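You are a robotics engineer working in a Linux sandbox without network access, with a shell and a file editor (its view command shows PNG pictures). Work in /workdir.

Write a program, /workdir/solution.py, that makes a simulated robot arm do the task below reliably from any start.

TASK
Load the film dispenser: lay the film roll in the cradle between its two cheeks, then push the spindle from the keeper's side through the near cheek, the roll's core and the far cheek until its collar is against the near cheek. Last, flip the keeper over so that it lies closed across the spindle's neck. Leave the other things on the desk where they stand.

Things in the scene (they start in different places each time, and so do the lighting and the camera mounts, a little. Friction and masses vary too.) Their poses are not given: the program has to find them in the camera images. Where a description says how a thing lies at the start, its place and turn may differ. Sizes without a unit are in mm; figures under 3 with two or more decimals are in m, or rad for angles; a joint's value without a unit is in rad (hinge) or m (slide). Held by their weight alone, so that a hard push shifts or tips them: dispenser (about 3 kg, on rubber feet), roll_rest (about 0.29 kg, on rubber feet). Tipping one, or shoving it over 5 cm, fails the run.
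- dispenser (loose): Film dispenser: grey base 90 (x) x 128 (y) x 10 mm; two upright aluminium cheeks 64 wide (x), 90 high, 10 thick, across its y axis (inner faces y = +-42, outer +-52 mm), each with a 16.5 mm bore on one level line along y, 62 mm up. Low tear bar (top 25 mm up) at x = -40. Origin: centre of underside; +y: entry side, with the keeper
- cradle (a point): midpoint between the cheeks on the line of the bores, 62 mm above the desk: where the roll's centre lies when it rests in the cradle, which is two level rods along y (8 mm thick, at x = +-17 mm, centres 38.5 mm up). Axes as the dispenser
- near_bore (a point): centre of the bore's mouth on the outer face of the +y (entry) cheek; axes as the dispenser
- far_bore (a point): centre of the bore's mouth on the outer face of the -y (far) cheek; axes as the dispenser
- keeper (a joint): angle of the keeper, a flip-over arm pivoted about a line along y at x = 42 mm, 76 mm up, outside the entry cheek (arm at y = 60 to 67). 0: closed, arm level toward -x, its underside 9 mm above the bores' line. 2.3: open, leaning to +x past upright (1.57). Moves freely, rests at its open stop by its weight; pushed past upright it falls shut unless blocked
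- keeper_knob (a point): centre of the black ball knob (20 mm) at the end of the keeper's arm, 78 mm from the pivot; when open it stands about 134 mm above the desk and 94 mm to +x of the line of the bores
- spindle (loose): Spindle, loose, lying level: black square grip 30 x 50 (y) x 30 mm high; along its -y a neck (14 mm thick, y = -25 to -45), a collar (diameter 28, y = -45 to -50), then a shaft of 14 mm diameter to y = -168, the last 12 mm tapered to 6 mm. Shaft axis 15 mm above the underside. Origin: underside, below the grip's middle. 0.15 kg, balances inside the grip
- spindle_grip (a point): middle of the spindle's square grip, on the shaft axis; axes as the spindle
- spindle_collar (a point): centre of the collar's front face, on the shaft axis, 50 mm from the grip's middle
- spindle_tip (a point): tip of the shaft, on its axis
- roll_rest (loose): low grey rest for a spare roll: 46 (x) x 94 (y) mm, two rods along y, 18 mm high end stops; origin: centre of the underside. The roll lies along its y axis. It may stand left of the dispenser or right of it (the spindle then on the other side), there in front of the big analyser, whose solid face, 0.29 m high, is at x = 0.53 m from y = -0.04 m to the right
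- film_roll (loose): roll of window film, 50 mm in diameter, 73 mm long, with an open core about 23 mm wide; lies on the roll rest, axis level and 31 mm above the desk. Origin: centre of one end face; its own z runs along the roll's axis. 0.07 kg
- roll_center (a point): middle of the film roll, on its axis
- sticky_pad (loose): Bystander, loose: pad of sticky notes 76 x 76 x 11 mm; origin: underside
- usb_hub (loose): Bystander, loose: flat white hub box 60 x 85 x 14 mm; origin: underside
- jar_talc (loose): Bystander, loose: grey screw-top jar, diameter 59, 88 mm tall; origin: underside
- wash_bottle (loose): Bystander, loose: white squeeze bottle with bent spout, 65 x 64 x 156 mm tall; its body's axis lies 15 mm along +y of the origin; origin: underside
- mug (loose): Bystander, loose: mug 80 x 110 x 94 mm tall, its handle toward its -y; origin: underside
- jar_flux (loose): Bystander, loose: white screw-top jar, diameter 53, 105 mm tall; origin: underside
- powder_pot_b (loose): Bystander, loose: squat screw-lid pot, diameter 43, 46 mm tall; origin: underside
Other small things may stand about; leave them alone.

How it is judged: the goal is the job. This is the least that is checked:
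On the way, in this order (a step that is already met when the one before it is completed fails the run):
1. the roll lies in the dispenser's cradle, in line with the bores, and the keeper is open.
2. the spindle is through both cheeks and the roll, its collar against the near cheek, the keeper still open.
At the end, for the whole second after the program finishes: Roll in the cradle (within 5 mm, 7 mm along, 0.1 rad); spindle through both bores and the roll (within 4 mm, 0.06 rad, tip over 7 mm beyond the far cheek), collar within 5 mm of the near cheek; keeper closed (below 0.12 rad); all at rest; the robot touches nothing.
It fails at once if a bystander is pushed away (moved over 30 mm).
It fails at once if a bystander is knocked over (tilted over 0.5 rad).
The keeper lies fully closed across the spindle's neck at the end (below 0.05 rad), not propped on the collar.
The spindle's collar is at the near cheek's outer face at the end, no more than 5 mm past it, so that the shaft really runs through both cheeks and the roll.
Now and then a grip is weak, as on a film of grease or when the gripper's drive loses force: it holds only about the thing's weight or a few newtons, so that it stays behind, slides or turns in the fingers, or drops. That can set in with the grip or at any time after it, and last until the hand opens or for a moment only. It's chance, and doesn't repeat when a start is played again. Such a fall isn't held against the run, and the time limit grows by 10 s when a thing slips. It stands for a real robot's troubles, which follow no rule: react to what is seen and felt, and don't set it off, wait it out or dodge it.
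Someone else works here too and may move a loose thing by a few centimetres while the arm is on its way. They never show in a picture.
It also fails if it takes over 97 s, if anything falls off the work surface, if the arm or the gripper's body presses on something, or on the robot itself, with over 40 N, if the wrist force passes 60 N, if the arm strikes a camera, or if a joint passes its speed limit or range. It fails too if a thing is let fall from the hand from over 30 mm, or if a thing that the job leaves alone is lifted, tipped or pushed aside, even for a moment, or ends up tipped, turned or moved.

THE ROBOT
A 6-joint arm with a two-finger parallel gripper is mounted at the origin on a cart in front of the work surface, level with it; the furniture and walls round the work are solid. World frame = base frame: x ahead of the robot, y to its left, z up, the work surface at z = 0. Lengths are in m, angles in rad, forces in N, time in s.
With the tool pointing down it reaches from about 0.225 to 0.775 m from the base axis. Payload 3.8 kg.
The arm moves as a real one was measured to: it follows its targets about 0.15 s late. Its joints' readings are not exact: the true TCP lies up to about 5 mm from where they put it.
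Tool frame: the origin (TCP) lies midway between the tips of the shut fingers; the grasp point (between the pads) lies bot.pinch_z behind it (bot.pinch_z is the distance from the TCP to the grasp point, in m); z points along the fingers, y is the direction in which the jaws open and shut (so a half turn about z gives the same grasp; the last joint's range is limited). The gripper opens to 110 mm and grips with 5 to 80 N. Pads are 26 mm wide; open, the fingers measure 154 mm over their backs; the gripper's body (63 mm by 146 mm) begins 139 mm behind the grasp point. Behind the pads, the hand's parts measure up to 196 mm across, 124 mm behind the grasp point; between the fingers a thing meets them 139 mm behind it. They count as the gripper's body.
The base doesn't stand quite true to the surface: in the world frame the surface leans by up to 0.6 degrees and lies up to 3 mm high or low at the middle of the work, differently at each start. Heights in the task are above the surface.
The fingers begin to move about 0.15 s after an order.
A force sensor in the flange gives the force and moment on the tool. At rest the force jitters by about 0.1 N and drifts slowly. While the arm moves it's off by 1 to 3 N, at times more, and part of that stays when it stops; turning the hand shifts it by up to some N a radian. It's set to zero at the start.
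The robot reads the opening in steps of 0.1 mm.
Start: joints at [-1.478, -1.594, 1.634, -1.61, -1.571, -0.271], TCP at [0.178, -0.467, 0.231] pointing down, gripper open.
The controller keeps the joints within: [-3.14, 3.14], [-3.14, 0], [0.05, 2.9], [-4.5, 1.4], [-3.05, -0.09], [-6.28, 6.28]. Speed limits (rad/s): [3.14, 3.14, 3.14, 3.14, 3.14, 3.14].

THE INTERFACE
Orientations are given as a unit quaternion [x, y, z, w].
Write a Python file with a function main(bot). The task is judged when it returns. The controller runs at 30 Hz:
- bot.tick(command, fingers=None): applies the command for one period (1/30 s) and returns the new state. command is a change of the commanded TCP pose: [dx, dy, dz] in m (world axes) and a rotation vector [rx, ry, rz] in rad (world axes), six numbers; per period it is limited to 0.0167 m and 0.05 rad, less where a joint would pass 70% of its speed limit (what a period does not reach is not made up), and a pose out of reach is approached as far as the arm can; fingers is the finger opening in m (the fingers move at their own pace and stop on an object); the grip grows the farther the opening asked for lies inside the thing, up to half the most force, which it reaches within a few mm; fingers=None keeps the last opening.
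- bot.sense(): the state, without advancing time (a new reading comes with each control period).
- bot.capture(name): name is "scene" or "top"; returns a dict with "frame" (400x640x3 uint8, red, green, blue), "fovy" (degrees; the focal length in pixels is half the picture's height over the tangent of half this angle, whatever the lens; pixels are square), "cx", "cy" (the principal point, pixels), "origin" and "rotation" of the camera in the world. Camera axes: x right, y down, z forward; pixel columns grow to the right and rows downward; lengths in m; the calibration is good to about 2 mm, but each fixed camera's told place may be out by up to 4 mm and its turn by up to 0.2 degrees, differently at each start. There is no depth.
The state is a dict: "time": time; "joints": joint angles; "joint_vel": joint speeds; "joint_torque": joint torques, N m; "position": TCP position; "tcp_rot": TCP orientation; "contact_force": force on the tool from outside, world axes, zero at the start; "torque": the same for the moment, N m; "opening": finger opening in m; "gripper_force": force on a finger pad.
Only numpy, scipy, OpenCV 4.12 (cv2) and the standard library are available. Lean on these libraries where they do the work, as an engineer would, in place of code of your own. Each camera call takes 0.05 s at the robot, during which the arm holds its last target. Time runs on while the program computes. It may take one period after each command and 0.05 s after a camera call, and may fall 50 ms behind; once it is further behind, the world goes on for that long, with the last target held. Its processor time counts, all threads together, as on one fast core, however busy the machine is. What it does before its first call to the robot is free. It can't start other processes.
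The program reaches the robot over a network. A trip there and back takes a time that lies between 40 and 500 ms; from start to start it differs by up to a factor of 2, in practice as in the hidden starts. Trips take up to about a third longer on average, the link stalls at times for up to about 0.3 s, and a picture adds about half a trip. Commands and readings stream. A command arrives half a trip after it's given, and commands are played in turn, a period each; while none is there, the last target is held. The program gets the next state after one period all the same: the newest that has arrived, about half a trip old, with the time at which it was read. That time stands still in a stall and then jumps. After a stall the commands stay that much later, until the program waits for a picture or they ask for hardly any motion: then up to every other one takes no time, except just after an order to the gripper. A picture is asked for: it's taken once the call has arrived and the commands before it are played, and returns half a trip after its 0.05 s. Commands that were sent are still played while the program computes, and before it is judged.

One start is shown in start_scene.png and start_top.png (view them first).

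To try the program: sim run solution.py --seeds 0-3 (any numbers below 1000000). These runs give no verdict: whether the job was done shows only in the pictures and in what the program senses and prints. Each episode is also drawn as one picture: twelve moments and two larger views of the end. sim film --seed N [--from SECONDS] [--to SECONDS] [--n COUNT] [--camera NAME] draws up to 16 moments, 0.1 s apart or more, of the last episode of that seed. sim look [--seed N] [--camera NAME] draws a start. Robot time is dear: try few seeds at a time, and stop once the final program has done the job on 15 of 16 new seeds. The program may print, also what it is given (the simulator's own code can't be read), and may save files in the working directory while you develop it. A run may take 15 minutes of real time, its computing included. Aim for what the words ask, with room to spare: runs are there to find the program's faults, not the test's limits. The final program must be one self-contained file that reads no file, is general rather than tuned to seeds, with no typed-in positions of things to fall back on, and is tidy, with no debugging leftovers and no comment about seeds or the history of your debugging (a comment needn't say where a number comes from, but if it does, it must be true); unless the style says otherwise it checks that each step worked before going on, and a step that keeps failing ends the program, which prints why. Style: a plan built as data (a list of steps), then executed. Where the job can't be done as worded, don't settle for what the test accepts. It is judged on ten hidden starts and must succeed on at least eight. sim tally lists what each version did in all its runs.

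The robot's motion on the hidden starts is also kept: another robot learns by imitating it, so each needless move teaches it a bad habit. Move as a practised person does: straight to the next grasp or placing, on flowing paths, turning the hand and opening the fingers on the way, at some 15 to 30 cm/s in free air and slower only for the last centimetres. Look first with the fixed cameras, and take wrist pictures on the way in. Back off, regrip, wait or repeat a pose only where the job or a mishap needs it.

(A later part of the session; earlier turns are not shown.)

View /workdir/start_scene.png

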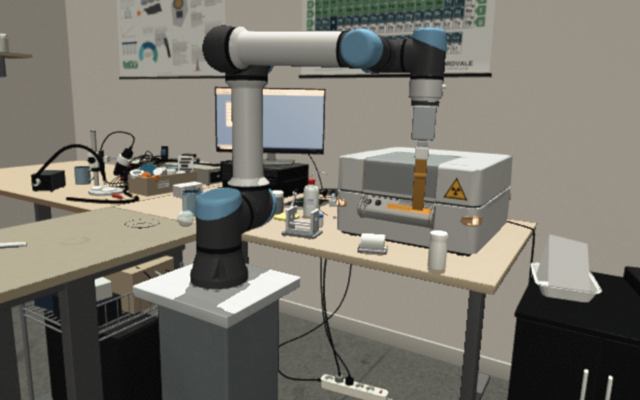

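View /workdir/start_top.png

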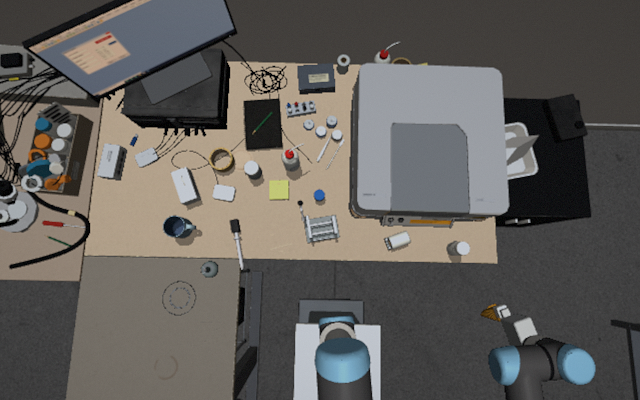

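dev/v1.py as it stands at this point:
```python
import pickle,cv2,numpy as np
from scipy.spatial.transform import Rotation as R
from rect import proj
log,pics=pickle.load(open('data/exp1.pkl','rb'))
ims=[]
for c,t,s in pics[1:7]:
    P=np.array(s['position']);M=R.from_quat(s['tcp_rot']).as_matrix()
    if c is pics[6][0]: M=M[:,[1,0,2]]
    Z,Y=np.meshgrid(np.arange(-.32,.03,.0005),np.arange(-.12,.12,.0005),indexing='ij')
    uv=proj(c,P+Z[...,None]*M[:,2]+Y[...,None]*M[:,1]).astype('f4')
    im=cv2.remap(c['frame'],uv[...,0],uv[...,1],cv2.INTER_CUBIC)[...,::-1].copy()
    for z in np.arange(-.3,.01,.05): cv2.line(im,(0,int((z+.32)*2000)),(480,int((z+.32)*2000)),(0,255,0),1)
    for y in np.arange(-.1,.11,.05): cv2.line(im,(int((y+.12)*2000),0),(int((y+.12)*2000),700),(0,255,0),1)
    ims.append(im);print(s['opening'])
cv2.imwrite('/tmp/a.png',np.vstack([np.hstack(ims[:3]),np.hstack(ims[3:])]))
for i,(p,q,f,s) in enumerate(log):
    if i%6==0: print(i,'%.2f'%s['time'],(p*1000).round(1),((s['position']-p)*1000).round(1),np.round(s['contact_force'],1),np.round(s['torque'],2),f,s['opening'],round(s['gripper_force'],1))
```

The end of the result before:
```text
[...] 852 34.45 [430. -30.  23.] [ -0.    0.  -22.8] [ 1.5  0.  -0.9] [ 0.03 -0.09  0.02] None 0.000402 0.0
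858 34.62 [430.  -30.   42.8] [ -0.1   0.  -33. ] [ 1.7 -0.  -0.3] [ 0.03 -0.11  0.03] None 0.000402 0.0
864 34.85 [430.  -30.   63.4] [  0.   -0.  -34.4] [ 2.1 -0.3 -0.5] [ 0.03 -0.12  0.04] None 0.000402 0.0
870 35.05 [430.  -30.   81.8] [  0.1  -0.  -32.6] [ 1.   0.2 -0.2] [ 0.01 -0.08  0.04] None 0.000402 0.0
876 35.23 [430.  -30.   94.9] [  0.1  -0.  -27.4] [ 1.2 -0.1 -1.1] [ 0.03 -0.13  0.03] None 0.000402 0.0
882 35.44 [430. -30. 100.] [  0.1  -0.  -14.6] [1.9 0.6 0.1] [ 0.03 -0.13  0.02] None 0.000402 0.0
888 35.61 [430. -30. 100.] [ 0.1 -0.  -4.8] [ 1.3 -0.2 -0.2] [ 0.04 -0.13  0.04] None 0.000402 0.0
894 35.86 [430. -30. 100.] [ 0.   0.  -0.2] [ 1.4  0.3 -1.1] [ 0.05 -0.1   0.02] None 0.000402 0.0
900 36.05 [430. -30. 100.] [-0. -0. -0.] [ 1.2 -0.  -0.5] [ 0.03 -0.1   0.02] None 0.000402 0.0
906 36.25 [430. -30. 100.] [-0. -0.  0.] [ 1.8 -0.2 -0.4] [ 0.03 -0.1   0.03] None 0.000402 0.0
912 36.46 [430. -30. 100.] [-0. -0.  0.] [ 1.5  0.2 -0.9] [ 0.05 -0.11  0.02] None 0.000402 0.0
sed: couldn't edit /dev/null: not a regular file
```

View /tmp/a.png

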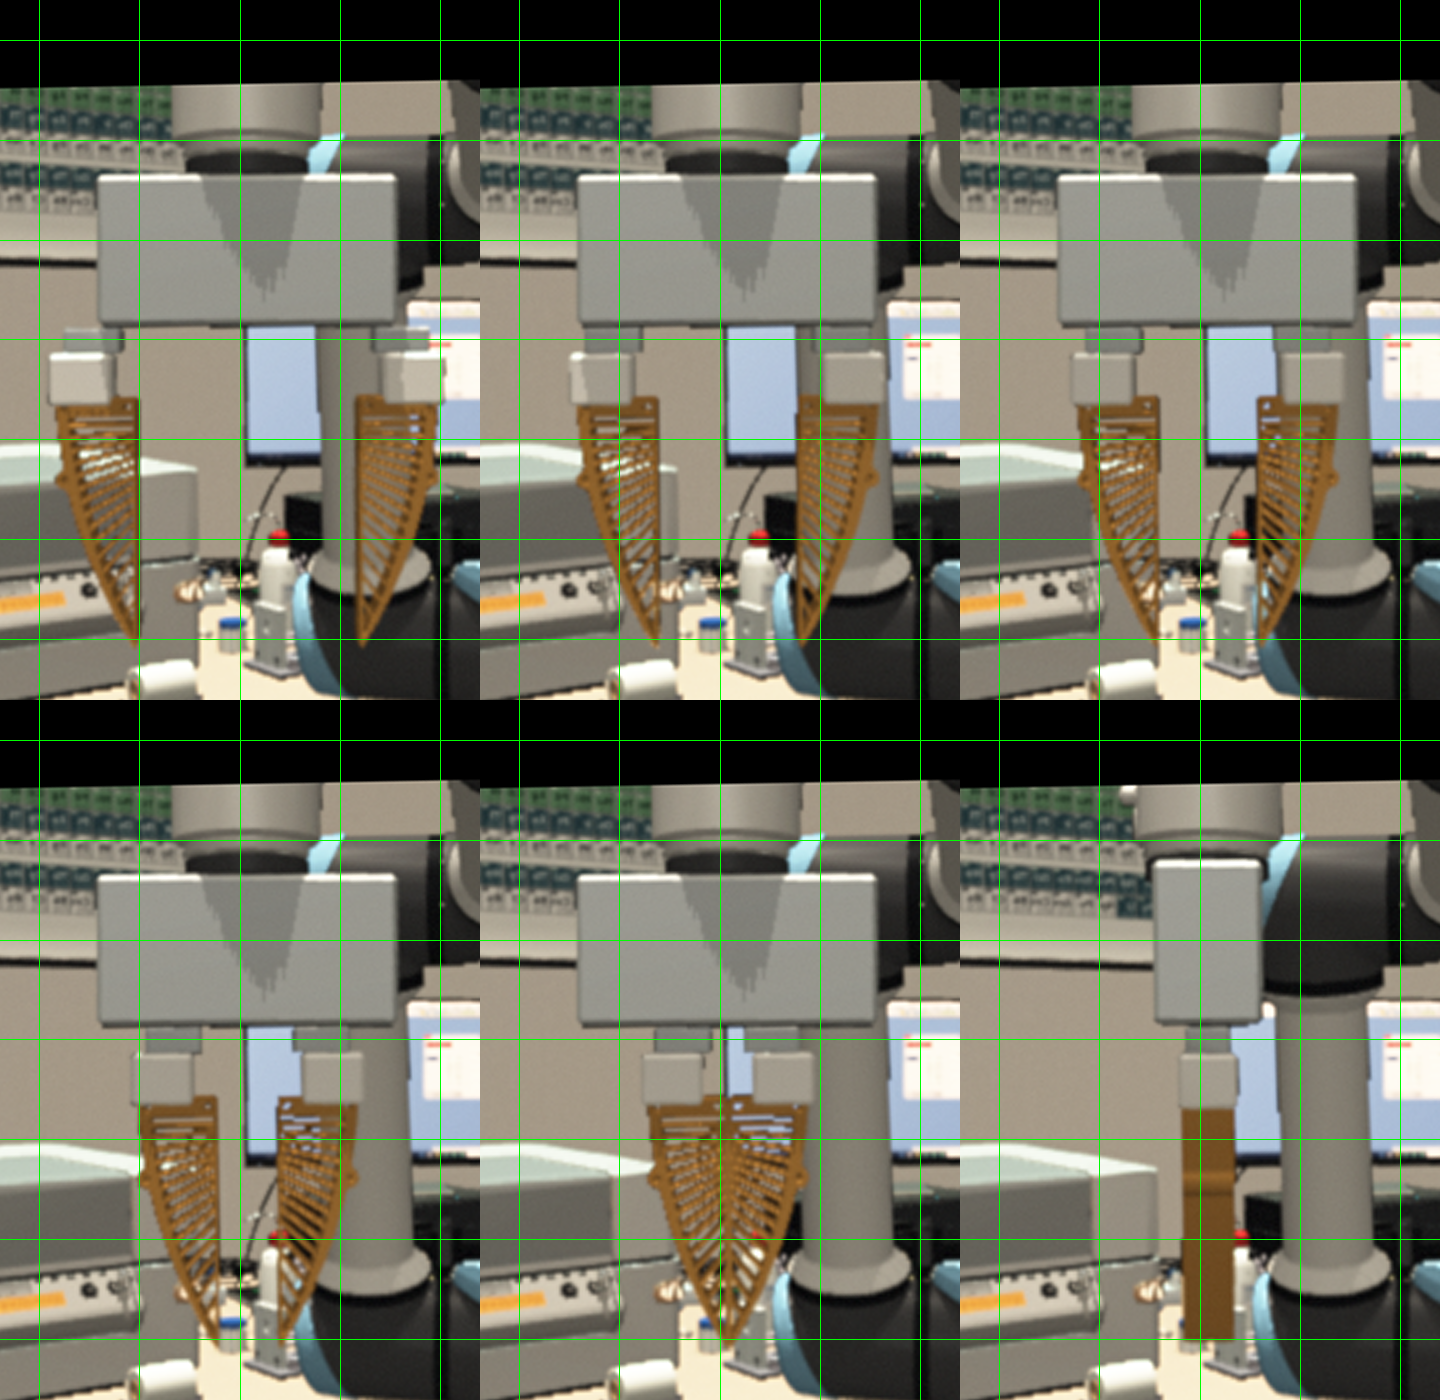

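```bash
cd /workdir; cat > dev/vis.py <<'E'
import cv2
import numpy as np
from scipy.spatial import ConvexHull
from scipy.spatial.transform import Rotation

cv2.setNumThreads(1)
MM = 1e-3
X, Y, Z = np.eye(3)


# ---------------------------------------------------------------- poses

def pose(position=(0, 0, 0), rotvec=(0, 0, 0)):
    T = np.eye(4)
    T[:3, :3] = cv2.Rodrigues(np.array(rotvec, float))[0]
    T[:3, 3] = position
    return T


def flat(x, y, z, yaw):
    return pose((x, y, z), Z * yaw)


def apply(T, points):
    return np.asarray(points) @ T[:3, :3].T + T[:3, 3]


def yaw_of(T):
    return np.arctan2(-T[0, 1], T[1, 1])


def wrap(angle):
    return (angle + np.pi) % (2 * np.pi) - np.pi


# ---------------------------------------------------------------- shapes (sizes in mm)

class Part:
    """A convex solid of one material. Parts of a lower layer are painted first."""

    def __init__(self, material, points, layer=1):
        self.material, self.layer = material, layer
        self.points = np.array(points, float) * MM
        planes = ConvexHull(self.points).equations
        self.planes = planes[np.unique(planes.round(5) + 0.0, axis=0, return_index=True)[1]]
        self.faces = []
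        for plane in self.planes:
            on = np.flatnonzero(abs(self.points @ plane[:3] + plane[3]) < 1e-6)
            spokes = self.points[on] - self.points[on].mean(0)
            self.faces.append(on[np.argsort(np.arctan2(spokes @ np.cross(plane[:3], spokes[0]), spokes @ spokes[0]))])
        self.centre = self.points.mean(0)


def box(xs, ys, zs):
    return [(x, y, z) for x in xs for y in ys for z in zs]


def rod(x, z, *rings, sides=10):
    """Corners of a round solid along y, given as (y, radius) rings."""
    turn = (np.arange(sides) + 0.5) * 2 * np.pi / sides
    return [(x + r * np.sin(a), y, z + r * np.cos(a)) for y, r in rings for a in turn]


DISPENSER = [
    Part("base", box((-45, 45), (-64, 64), (0, 10)), 0),
    Part("bar", box((-41.5, -38.5), (-42, 42), (10, 25))),
    Part("cheek", box((-32, 32), (-52, -42), (10, 90))),
    Part("cheek", box((-32, 32), (42, 52), (10, 90))),
    Part("cheek", box((32, 52), (42, 52), (62, 90))),
    Part("rod", rod(-17, 38.5, (-42, 4), (42, 4), sides=6)),
    Part("rod", rod(17, 38.5, (-42, 4), (42, 4), sides=6))]
KEEPER = [
    Part("arm", box((-70, 6), (-3.5, 3.5), (-5, 5))),
    Part("black", rod(-78, 0, (-10, 3), (-5, 9), (5, 9), (10, 3), sides=8))]
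ROLL = [Part("film", rod(0, 0, (-36.5, 25.2), (36.5, 25.2), sides=20))]
REST = [
    Part("base", box((-23, 23), (-47, 47), (-31, -25)), 0),
    Part("cheek", box((-23, 23), (-47, -42), (-25, -13)), 0),
    Part("cheek", box((-23, 23), (42, 47), (-25, -13)), 0)]
SPINDLE = [
    Part("black", box((-15, 15), (-25, 25), (-15, 15))),
    Part("steel", rod(0, 0, (-25, 7.2), (-45, 7.2))),
    Part("steel", rod(0, 0, (-45, 14.3), (-50, 14.3))),
    Part("steel", rod(0, 0, (-50, 7.2), (-100, 7.2))),
    Part("steel", rod(0, 0, (-100, 7.2), (-156, 7.2), (-168, 3)))]
FINGER = [Part("finger", [(x, y, z) for x in (-13, 13) for y, z in
                          ((0, 0), (2, 0), (21, -38), (36, -78), (40, -118), (0, -120))])]
KEEPER_OPEN = 2.3


def keeper_pose(dispenser, angle):
    return dispenser @ pose((0.042, 0.0635, 0.076), Y * angle)


def dispenser_scene(T, angle=KEEPER_OPEN):
    return [(DISPENSER, T), (KEEPER, keeper_pose(T, angle))]


# ---------------------------------------------------------------- pictures

class Camera:
    def __init__(self, origin, rotation, focal, centre):
        self.origin, self.rotation = np.array(origin, float), np.array(rotation, float)
        self.focal, self.centre = focal, np.array(centre, float)

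    def project(self, points):
        q = (np.asarray(points) - self.origin) @ self.rotation
        return q[..., :2] / q[..., 2:] * self.focal + self.centre

    def paint(self, scene, corner, size, fine):
        """Number every visible face and draw the numbers, `fine` samples to a pixel."""
        placed = [(part, T) for parts, T in scene for part in parts]
        placed.sort(key=lambda p: (p[0].layer, -np.linalg.norm(apply(p[1], p[0].centre) - self.origin)))
        labels = np.zeros((size[1] * fine, size[0] * fine), np.uint8)
        materials, normals = [None], [np.zeros(3)]
        for part, T in placed:
            eye = (self.origin - T[:3, 3]) @ T[:3, :3]
            uv = ((self.project(apply(T, part.points)) - corner + 0.5) * fine - 0.5) * 16
            uv = np.rint(uv).astype(np.int32)
            for i in np.flatnonzero(part.planes[:, :3] @ eye + part.planes[:, 3] > 0):
                cv2.fillConvexPoly(labels, uv[part.faces[i]], len(materials), shift=4)
                materials.append(part.material)
                normals.append(T[:3, :3] @ part.planes[i, :3])
        return labels, materials, np.array(normals)


class Picture(Camera):
    def __init__(self, shot):
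        frame = shot["frame"]
        super().__init__(shot["origin"], Rotation.from_quat(shot["rotation"]).as_matrix(),
                         frame.shape[0] / 2 / np.tan(np.radians(shot["fovy"]) / 2), (shot["cx"], shot["cy"]))
        self.frame = frame.astype(np.float32)
        self.clear = np.ones(frame.shape[:2], np.uint8)


# Brightness and two colour differences; colour weighs more, as shadows hardly change it.
CHANNELS = np.array([[1 / 3, 1 / 3, 1 / 3], [1.0, 0, -1.0], [-0.5, 1.0, -0.5]], np.float32).T
FINE, BLUR = 6, 0.6


def slopes(image):
    return np.stack([(image[:-1, 1:] - image[:-1, :-1]), (image[1:, :-1] - image[:-1, :-1])])


class Window:
    """The piece of a picture round a scene, compared with a drawing of it by their edges."""

    def __init__(self, picture, scene, focus, margin=5):
        self.picture = picture
        uv = picture.project(np.vstack([apply(T, part.points) for parts, T in scene[:focus] for part in parts]))
        limit = picture.frame.shape[1::-1]
        self.corner = np.clip(uv.min(0).astype(int) - margin, 0, np.subtract(limit, 8))
        end = np.clip(uv.max(0).astype(int) + margin + 2, self.corner + 8, limit)
        self.size = end - self.corner
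        area = np.s_[self.corner[1]:end[1], self.corner[0]:end[0]]
        self.clear = np.tile(picture.clear[area][:-1, :-1].ravel(), 2).astype(np.float32)
        image = picture.frame[area] @ CHANNELS
        self.edges = slopes(image * (100 / np.percentile(image[..., 0], 70))).reshape(-1, 3)
        self.materials = sorted({part.material for parts, _ in scene for part in parts})
        rows, columns = np.indices(self.size[::-1] * FINE) // FINE
        self.cell = rows * self.size[0] + columns
        self.weight = self.clear

    def draw(self, scene, colours=None):
        """Edges of the drawing: one channel per shading term, or in the given colours."""
        labels, materials, normals = self.picture.paint(scene, self.corner, self.size, FINE)
        terms = np.zeros((256, len(self.materials), 4), np.float32)
        for i, material in enumerate(materials[1:], 1):
            terms[i, self.materials.index(material)] = 1, *normals[i]
        terms = terms.reshape(256, -1)
        if colours is None:
            count, drawn = len(materials), labels > 0
            cover = np.bincount(self.cell[drawn] * count + labels[drawn], minlength=self.size.prod() * count)
            image = (cover.reshape(-1, count).astype(np.float32) @ terms[:count] / FINE ** 2).reshape(*self.size[::-1], -1)
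        else:
            image = cv2.LUT(cv2.merge([labels] * 3), (terms @ colours).astype(np.float32)[None])
            image = cv2.resize(image, tuple(self.size), interpolation=cv2.INTER_AREA)
        image = cv2.GaussianBlur(image, (5, 5), BLUR)
        return slopes(image).reshape(len(self.edges), -1)

    def match(self, scene):
        """Choose the colours that suit the picture best and weigh down what they do not explain."""
        basis = self.draw(scene)
        ridge = np.diag(np.tile([0.01, 0.1, 0.1, 0.1], len(self.materials)))
        for _ in range(2):
            weighted = basis.T * self.weight
            self.colours = np.linalg.solve(weighted @ basis + ridge, weighted @ self.edges).astype(np.float32)
            self.drawn = basis @ self.colours
            self.error = self.edges - self.drawn
            self.weight = self.clear / (1 + (self.error ** 2).sum(1) / 10 ** 2)
        near = np.minimum(abs(basis[:, ::4]).sum(1) * 10, 1) * self.clear
        self.score = 1 - near @ np.linalg.norm(self.error, axis=1) / (near @ np.linalg.norm(self.edges, axis=1) + 1e-6)


def fit(picture, scene_at, steps, focus=None, rounds=8):
    """Gauss-Newton fit of scene_at(offsets) to a picture. `steps` moves each offset by about 1 mm."""
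    steps = np.array(steps, float)
    x = np.zeros(len(steps))
    window = Window(picture, scene_at(x), focus)
    for _ in range(rounds):
        window.match(scene_at(x * steps))
        J = np.array([window.draw(scene_at((x + e) * steps), window.colours)
                      - window.draw(scene_at((x - e) * steps), window.colours) for e in np.eye(len(x))]) / 2
        weighted = (J * window.weight[:, None]).reshape(len(x), -1)
        move = np.linalg.solve(weighted @ J.reshape(len(x), -1).T + 2 * np.eye(len(x)), weighted @ window.error.ravel())
        x += np.clip(1.4 * move, -3, 3)
        if abs(move).max() < 0.08:
            break
    fit.window = window
    return x * steps, window.score


GRID = 0.004
LOOKS = {None: (0, 0, 0), "base": (.8, 0, 0), "bar": (.8, 0, 0), "cheek": (1, .8, 0), "rod": (.8, .4, 0), "arm": (.6, 0, 0),
         "black": (0, 0, 2), "film": (.6, .8, 0), "steel": (1, .5, 0)}


def template(scene, centre, yaw):
    """The scene from straight above as (grey, bright, black) maps, rows along x and columns along y."""
    scene = [(parts, flat(0, 0, 0, yaw) @ pose(np.negative(centre)) @ T) for parts, T in scene]
    camera = Camera((0, 0, 100), [[0, 1, 0], [1, 0, 0], [0, 0, -1]], 100 / GRID, (0, 0))
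    uv = camera.project(np.vstack([apply(T, part.points) for parts, T in scene for part in parts]))
    corner = np.floor(uv.min(0)).astype(int) - 3
    size = np.ceil(uv.max(0)).astype(int) + 4 - corner
    labels, materials, normals = camera.paint(scene, corner, size, 4)
    looks = np.array([LOOKS[m] for m in materials], np.float32)
    looks[:, 1] *= np.clip(normals[:, 2] * 3 - 2, 0, 1)
    image = cv2.resize(looks[labels], tuple(size), interpolation=cv2.INTER_AREA)
    return cv2.GaussianBlur(image, (5, 5), 0.7), corner


def desk_map(picture, low, high, height, desk):
    xs, ys = np.meshgrid(np.arange(low[0], high[0], GRID), np.arange(low[1], high[1], GRID), indexing="ij")
    uv = picture.project(np.dstack([xs, ys, np.full_like(xs, height)])).astype(np.float32)
    ratio = (cv2.remap(picture.frame, uv, None, cv2.INTER_LINEAR) + 2) / picture.desk
    level = ratio.mean(2)
    grey = np.clip(np.log(ratio[..., 2] / ratio[..., 0]) / picture.greyness, 0, 1) * np.clip(level * 5 - 2, 0, 1)
    maps = np.dstack([grey, np.clip((level - 1.03) * 3, 0, 1), np.clip((0.45 - level) * 10, 0, 2)])
    return (maps * cv2.remap(picture.clear, uv, None, cv2.INTER_NEAREST)[..., None]).astype(np.float32)


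def search(picture, templates, low, high, height, count=3):
    """Best few (score, x, y, yaw) of a thing whose origin lies between low and high."""
    pad = 50
    maps = desk_map(picture, np.subtract(low, pad * GRID), np.add(high, pad * GRID), height, None)
    rows, columns = np.subtract(maps.shape[:2], 2 * pad)
    scores = []
    for image, (u, v) in templates.values():
        area = maps[pad + v:pad + v + rows + image.shape[0] - 1, pad + u:pad + u + columns + image.shape[1] - 1]
        scores.append(cv2.matchTemplate(area + np.float32(0), image, cv2.TM_CCOEFF_NORMED))
    scores = np.array(scores)
    best, turn, found = scores.max(0), scores.argmax(0), []
    for _ in range(count):
        i, j = np.unravel_index(best.argmax(), best.shape)
        found.append((best[i, j], low[0] + i * GRID, low[1] + j * GRID, list(templates)[turn[i, j]]))
        cv2.circle(best, (int(j), int(i)), 8, -1, -1)
    return found
E
cat > dev/t1.py <<'E'
import os; os.environ['OMP_NUM_THREADS']='1'; os.environ['OPENBLAS_NUM_THREADS']='1'
import pickle,time
from vis import *
import vis
K={'disp':(lambda T:dispenser_scene(T),0,.06,np.arange(-.6,.61,.06)),
   'roll':(lambda T:[(ROLL,T),(REST,T)],.031,.04,np.arange(-1.5,1.6,.15)),
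   'spin':(lambda T:[(SPINDLE,T)],.015,.02,np.arange(0,2*np.pi,np.pi/45))}
TP={k:{a:template(v[0](np.eye(4)),(0,0,0),a) for a in v[3]} for k,v in K.items()}
rows=[]
for s in range(16):
    d=pickle.load(open(f'data/s{s}.pkl','rb')); p=Picture(d[0][1])
    xs,ys=np.meshgrid(np.arange(.4,.6,.01),np.arange(-.1,.5,.01)); uv=p.project(np.dstack([xs,ys,xs*0])).astype(int)
    p.desk=np.median(p.frame[uv[...,1],uv[...,0]].reshape(-1,3),0); p.greyness=.25
    row=[]
    for k,(sc,z,h,_) in K.items():
        t=time.process_time(); c=search(p,TP[k],(.39,-.48),(.66,.6),h); t1=time.process_time()
        out=[]
        for cc in c[::-1]:
            t2=time.process_time()
            x,score=fit(p,lambda d:sc(flat(cc[1]+d[0],cc[2]+d[1],z,cc[3]+d[2])),[.001,.001,.02 if k!='spin' else .01]); out.append(score)
        print(s,k,np.round([a[0] for a in c],2),np.round(out[::-1],2),np.round(np.array(cc[1:])+x,4),np.round(x,4),'%.2f %.2f'%(t1-t,time.process_time()-t2))
        w=fit.window; T=flat(cc[1]+x[0],cc[2]+x[1],z,cc[3]+x[2])
        c0=(p.project(apply(T,[0.01,-.07 if k=='spin' else 0,0]))-28).astype(int)
        im=cv2.resize(p.frame[c0[1]:c0[1]+56,c0[0]:c0[0]+56,::-1].astype('u1'),None,fx=8,fy=8,interpolation=cv2.INTER_CUBIC)
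        lab,m,_=p.paint(sc(T),c0,(56,56),8); ml=np.array([hash(a)%200 for a in m])[lab]
        im[:-1,:-1][(ml[1:,:-1]!=ml[:-1,:-1])|(ml[:-1,1:]!=ml[:-1,:-1])]=(0,0,255); row.append(im)
    rows.append(np.hstack(row))
cv2.imwrite('/tmp/a.png',np.vstack([rows[i] for i in (0,2,5,11)]))
E
python3 dev/t1.py
```

View /tmp/a.png

```text
0 disp [0.81 0.54 0.53] [0.36 0.01 0.  ] [0.5678 0.0657 0.3176] [0.0018 0.0017 0.0176] 0.13 0.08
0 roll [0.87 0.74 0.7 ] [0.37 0.36 0.06] [ 0.5676  0.3725 -0.1076] [-0.0024  0.0045  0.0424] 0.12 0.03
0 spin [0.92 0.47 0.4 ] [0.6  0.19 0.19] [ 0.4727 -0.1515  0.1082] [ 0.0027  0.0005 -0.0314] 0.55 0.01
1 disp [0.7  0.51 0.46] [0.36 0.01 0.  ] [ 0.5443  0.1772 -0.244 ] [ 0.0023 -0.0028 -0.004 ] 0.14 0.07
1 roll [0.91 0.7  0.7 ] [0.38 0.53 0.14] [ 0.4712 -0.0109  0.2839] [ 0.0012  0.0011 -0.0161] 0.12 0.03
1 spin [0.91 0.45 0.42] [0.53 0.2  0.21] [0.523  0.4929 6.1861] [ 0.001   0.0009 -0.0272] 0.55 0.02
2 disp [0.79 0.5  0.47] [0.38 0.   0.  ] [ 0.4725  0.0749 -0.1966] [-0.0015 -0.0011  0.0434] 0.14 0.05
2 roll [0.83 0.73 0.71] [0.42 0.32 0.11] [ 0.5123  0.4089 -0.0449] [0.0023 0.0049 0.1051] 0.12 0.02
2 spin [0.92 0.41 0.4 ] [0.52 0.05 0.06] [ 0.4458 -0.103   6.018 ] [-0.0002  0.001   0.0141] 0.54 0.02
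3 disp [0.81 0.51 0.5 ] [0.35 0.01 0.  ] [0.4813 0.1689 0.103 ] [-0.0007 -0.0031 -0.017 ] 0.13 0.04
3 roll [0.89 0.72 0.7 ] [0.52 0.4  0.07] [ 0.4377 -0.0501 -0.0468] [-0.0003 -0.0021 -0.0468] 0.12 0.02
3 spin [0.65 0.4  0.37] [0.47 0.14 0.01] [0.5361 0.3307 3.5068] [0.0021 0.0027 0.0162] 0.56 0.04
4 disp [0.74 0.54 0.51] [ 0.37 -0.    0.06] [ 0.5393  0.1741 -0.206 ] [ 0.0013 -0.0019 -0.026 ] 0.14 0.05
4 roll [0.91 0.76 0.71] [0.49 0.37 0.19] [ 0.434  -0.0283 -0.043 ] [ 0.     -0.0003 -0.043 ] 0.12 0.02
4 spin [0.91 0.44 0.42] [0.6  0.17 0.21] [0.4551 0.2641 3.0394] [-0.0029  0.0001 -0.0323] 0.57 0.03
5 disp [0.8  0.54 0.52] [0.19 0.   0.01] [ 0.5585  0.1142 -0.0799] [ 0.0005  0.0022 -0.0799] 0.18 0.09
5 roll [0.86 0.74 0.64] [0.52 0.35 0.09] [ 0.4819 -0.1339 -0.0574] [-0.0001 -0.0019 -0.0574] 0.14 0.04
5 spin [0.86 0.49 0.45] [0.53 0.03 0.04] [0.4299 0.3528 1.2388] [-0.0001  0.0008 -0.0178] 0.68 0.02
6 disp [0.83 0.57 0.51] [0.38 0.   0.01] [ 0.4823  0.0902 -0.0241] [ 0.0003  0.0022 -0.0241] 0.17 0.04
6 roll [0.88 0.75 0.71] [0.31 0.35 0.12] [ 0.4919  0.4384 -0.3882] [-0.0021  0.0024  0.0618] 0.14 0.04
6 spin [0.74 0.36 0.34] [0.6  0.27 0.06] [ 0.4309 -0.2985  2.5059] [ 0.0009  0.0015 -0.0073] 0.68 0.02
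7 disp [0.82 0.53 0.49] [0.4  0.   0.05] [ 0.4679  0.0475 -0.1167] [-0.0021 -0.0005  0.0033] 0.14 0.05
7 roll [0.89 0.76 0.62] [0.48 0.32 0.16] [ 0.4892  0.3174 -0.1878] [-0.0008  0.0054 -0.0378] 0.12 0.03
7 spin [0.72 0.43 0.39] [0.48 0.04 0.02] [ 0.4893 -0.1848  5.986 ] [-0.0007 -0.0008 -0.0878] 0.55 0.04
8 disp [0.83 0.53 0.53] [0.4  0.01 0.  ] [0.5325 0.0764 0.2191] [0.0025 0.0004 0.0391] 0.14 0.06
8 roll [0.85 0.77 0.72] [0.32 0.3  0.14] [ 0.4785 -0.2163 -0.2532] [ 0.0005 -0.0003 -0.1032] 0.12 0.02
8 spin [0.7  0.42 0.41] [0.56 0.05 0.29] [0.4706 0.3955 5.6993] [ 0.0006 -0.0005 -0.0253] 0.62 0.05
9 disp [0.84 0.54 0.52] [0.39 0.   0.01] [0.4977 0.1185 0.2146] [-0.0003 -0.0015  0.0346] 0.14 0.04
9 roll [0.87 0.71 0.7 ] [0.48 0.34 0.1 ] [ 0.501   0.4841 -0.3865] [-0.001   0.0041  0.0635] 0.12 0.03
9 spin [0.82 0.43 0.39] [0.52 0.05 0.17] [ 0.443  -0.1198  5.8556] [ 0.001   0.0002 -0.0087] 0.55 0.02
10 disp [0.81 0.52 0.51] [ 0.44 -0.    0.01] [ 0.4939  0.0563 -0.1159] [-0.0001  0.0003  0.0041] 0.14 0.02
10 roll [0.87 0.73 0.69] [0.31 0.37 0.05] [ 0.5429  0.3837 -0.02  ] [ 0.0009 -0.0003  0.13  ] 0.14 0.03
10 spin [0.8  0.46 0.37] [0.55 0.21 0.18] [ 0.4219 -0.314   3.1614] [-0.0001  0.002   0.0198] 0.53 0.02
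11 disp [0.76 0.51 0.49] [0.41 0.   0.  ] [ 0.5171  0.0929 -0.2289] [ 0.0031 -0.0031  0.0111] 0.14 0.07
11 roll [0.81 0.73 0.71] [0.39 0.32 0.18] [ 0.4803 -0.1514  0.1192] [-0.0017 -0.0034 -0.0308] 0.11 0.02
11 spin [0.91 0.42 0.38] [0.51 0.16 0.05] [0.5369 0.297  4.913 ] [-0.0011  0.001   0.026 ] 0.53 0.03
12 disp [0.75 0.54 0.5 ] [0.39 0.   0.01] [ 0.5236  0.093  -0.1448] [ 0.0016  0.001  -0.0248] 0.14 0.05
12 roll [0.89 0.75 0.63] [0.33 0.39 0.09] [ 0.5287  0.3838 -0.3097] [-0.0013 -0.0002 -0.0097] 0.11 0.02
12 spin [0.83 0.44 0.39] [0.58 0.04 0.28] [ 0.4858 -0.3951  3.795 ] [-0.0002  0.0009  0.0251] 0.55 0.03
13 disp [0.78 0.51 0.47] [0.4  0.   0.06] [ 0.5694  0.1096 -0.0961] [ 0.0034  0.0016 -0.0361] 0.14 0.07
13 roll [0.86 0.71 0.68] [0.5  0.46 0.06] [ 0.481  -0.1736 -0.3369] [-0.001  -0.0016 -0.0369] 0.14 0.01
13 spin [0.51 0.34 0.31] [0.64 0.28 0.4 ] [0.5527 0.2921 5.415 ] [-0.0053  0.0001  0.0393] 0.55 0.02
14 disp [0.84 0.52 0.51] [ 0.35  0.01 -0.  ] [0.4825 0.0795 0.2701] [ 0.0005 -0.0005  0.0301] 0.14 0.04
14 roll [0.88 0.71 0.7 ] [0.25 0.33 0.04] [0.4659 0.428  0.1212] [ 0.0039  0.     -0.0288] 0.12 0.03
14 spin [0.87 0.41 0.41] [0.56 0.15 0.26] [ 0.4637 -0.3376  3.1419] [ 0.0017 -0.0016  0.0003] 0.57 0.03
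15 disp [0.79 0.59 0.47] [ 0.38 -0.    0.02] [ 0.5278  0.0878 -0.2265] [ 0.0018 -0.0002  0.0135] 0.14 0.08
15 roll [0.88 0.75 0.68] [0.52 0.34 0.08] [ 0.4535 -0.152   0.0438] [-0.0005 -0.004   0.0438] 0.14 0.02
15 spin [0.34 0.33 0.32] [0.31 0.64 0.04] [0.4635 0.4599 0.9   ] [ 0.0055 -0.0041 -0.0076] 0.54 0.05
```

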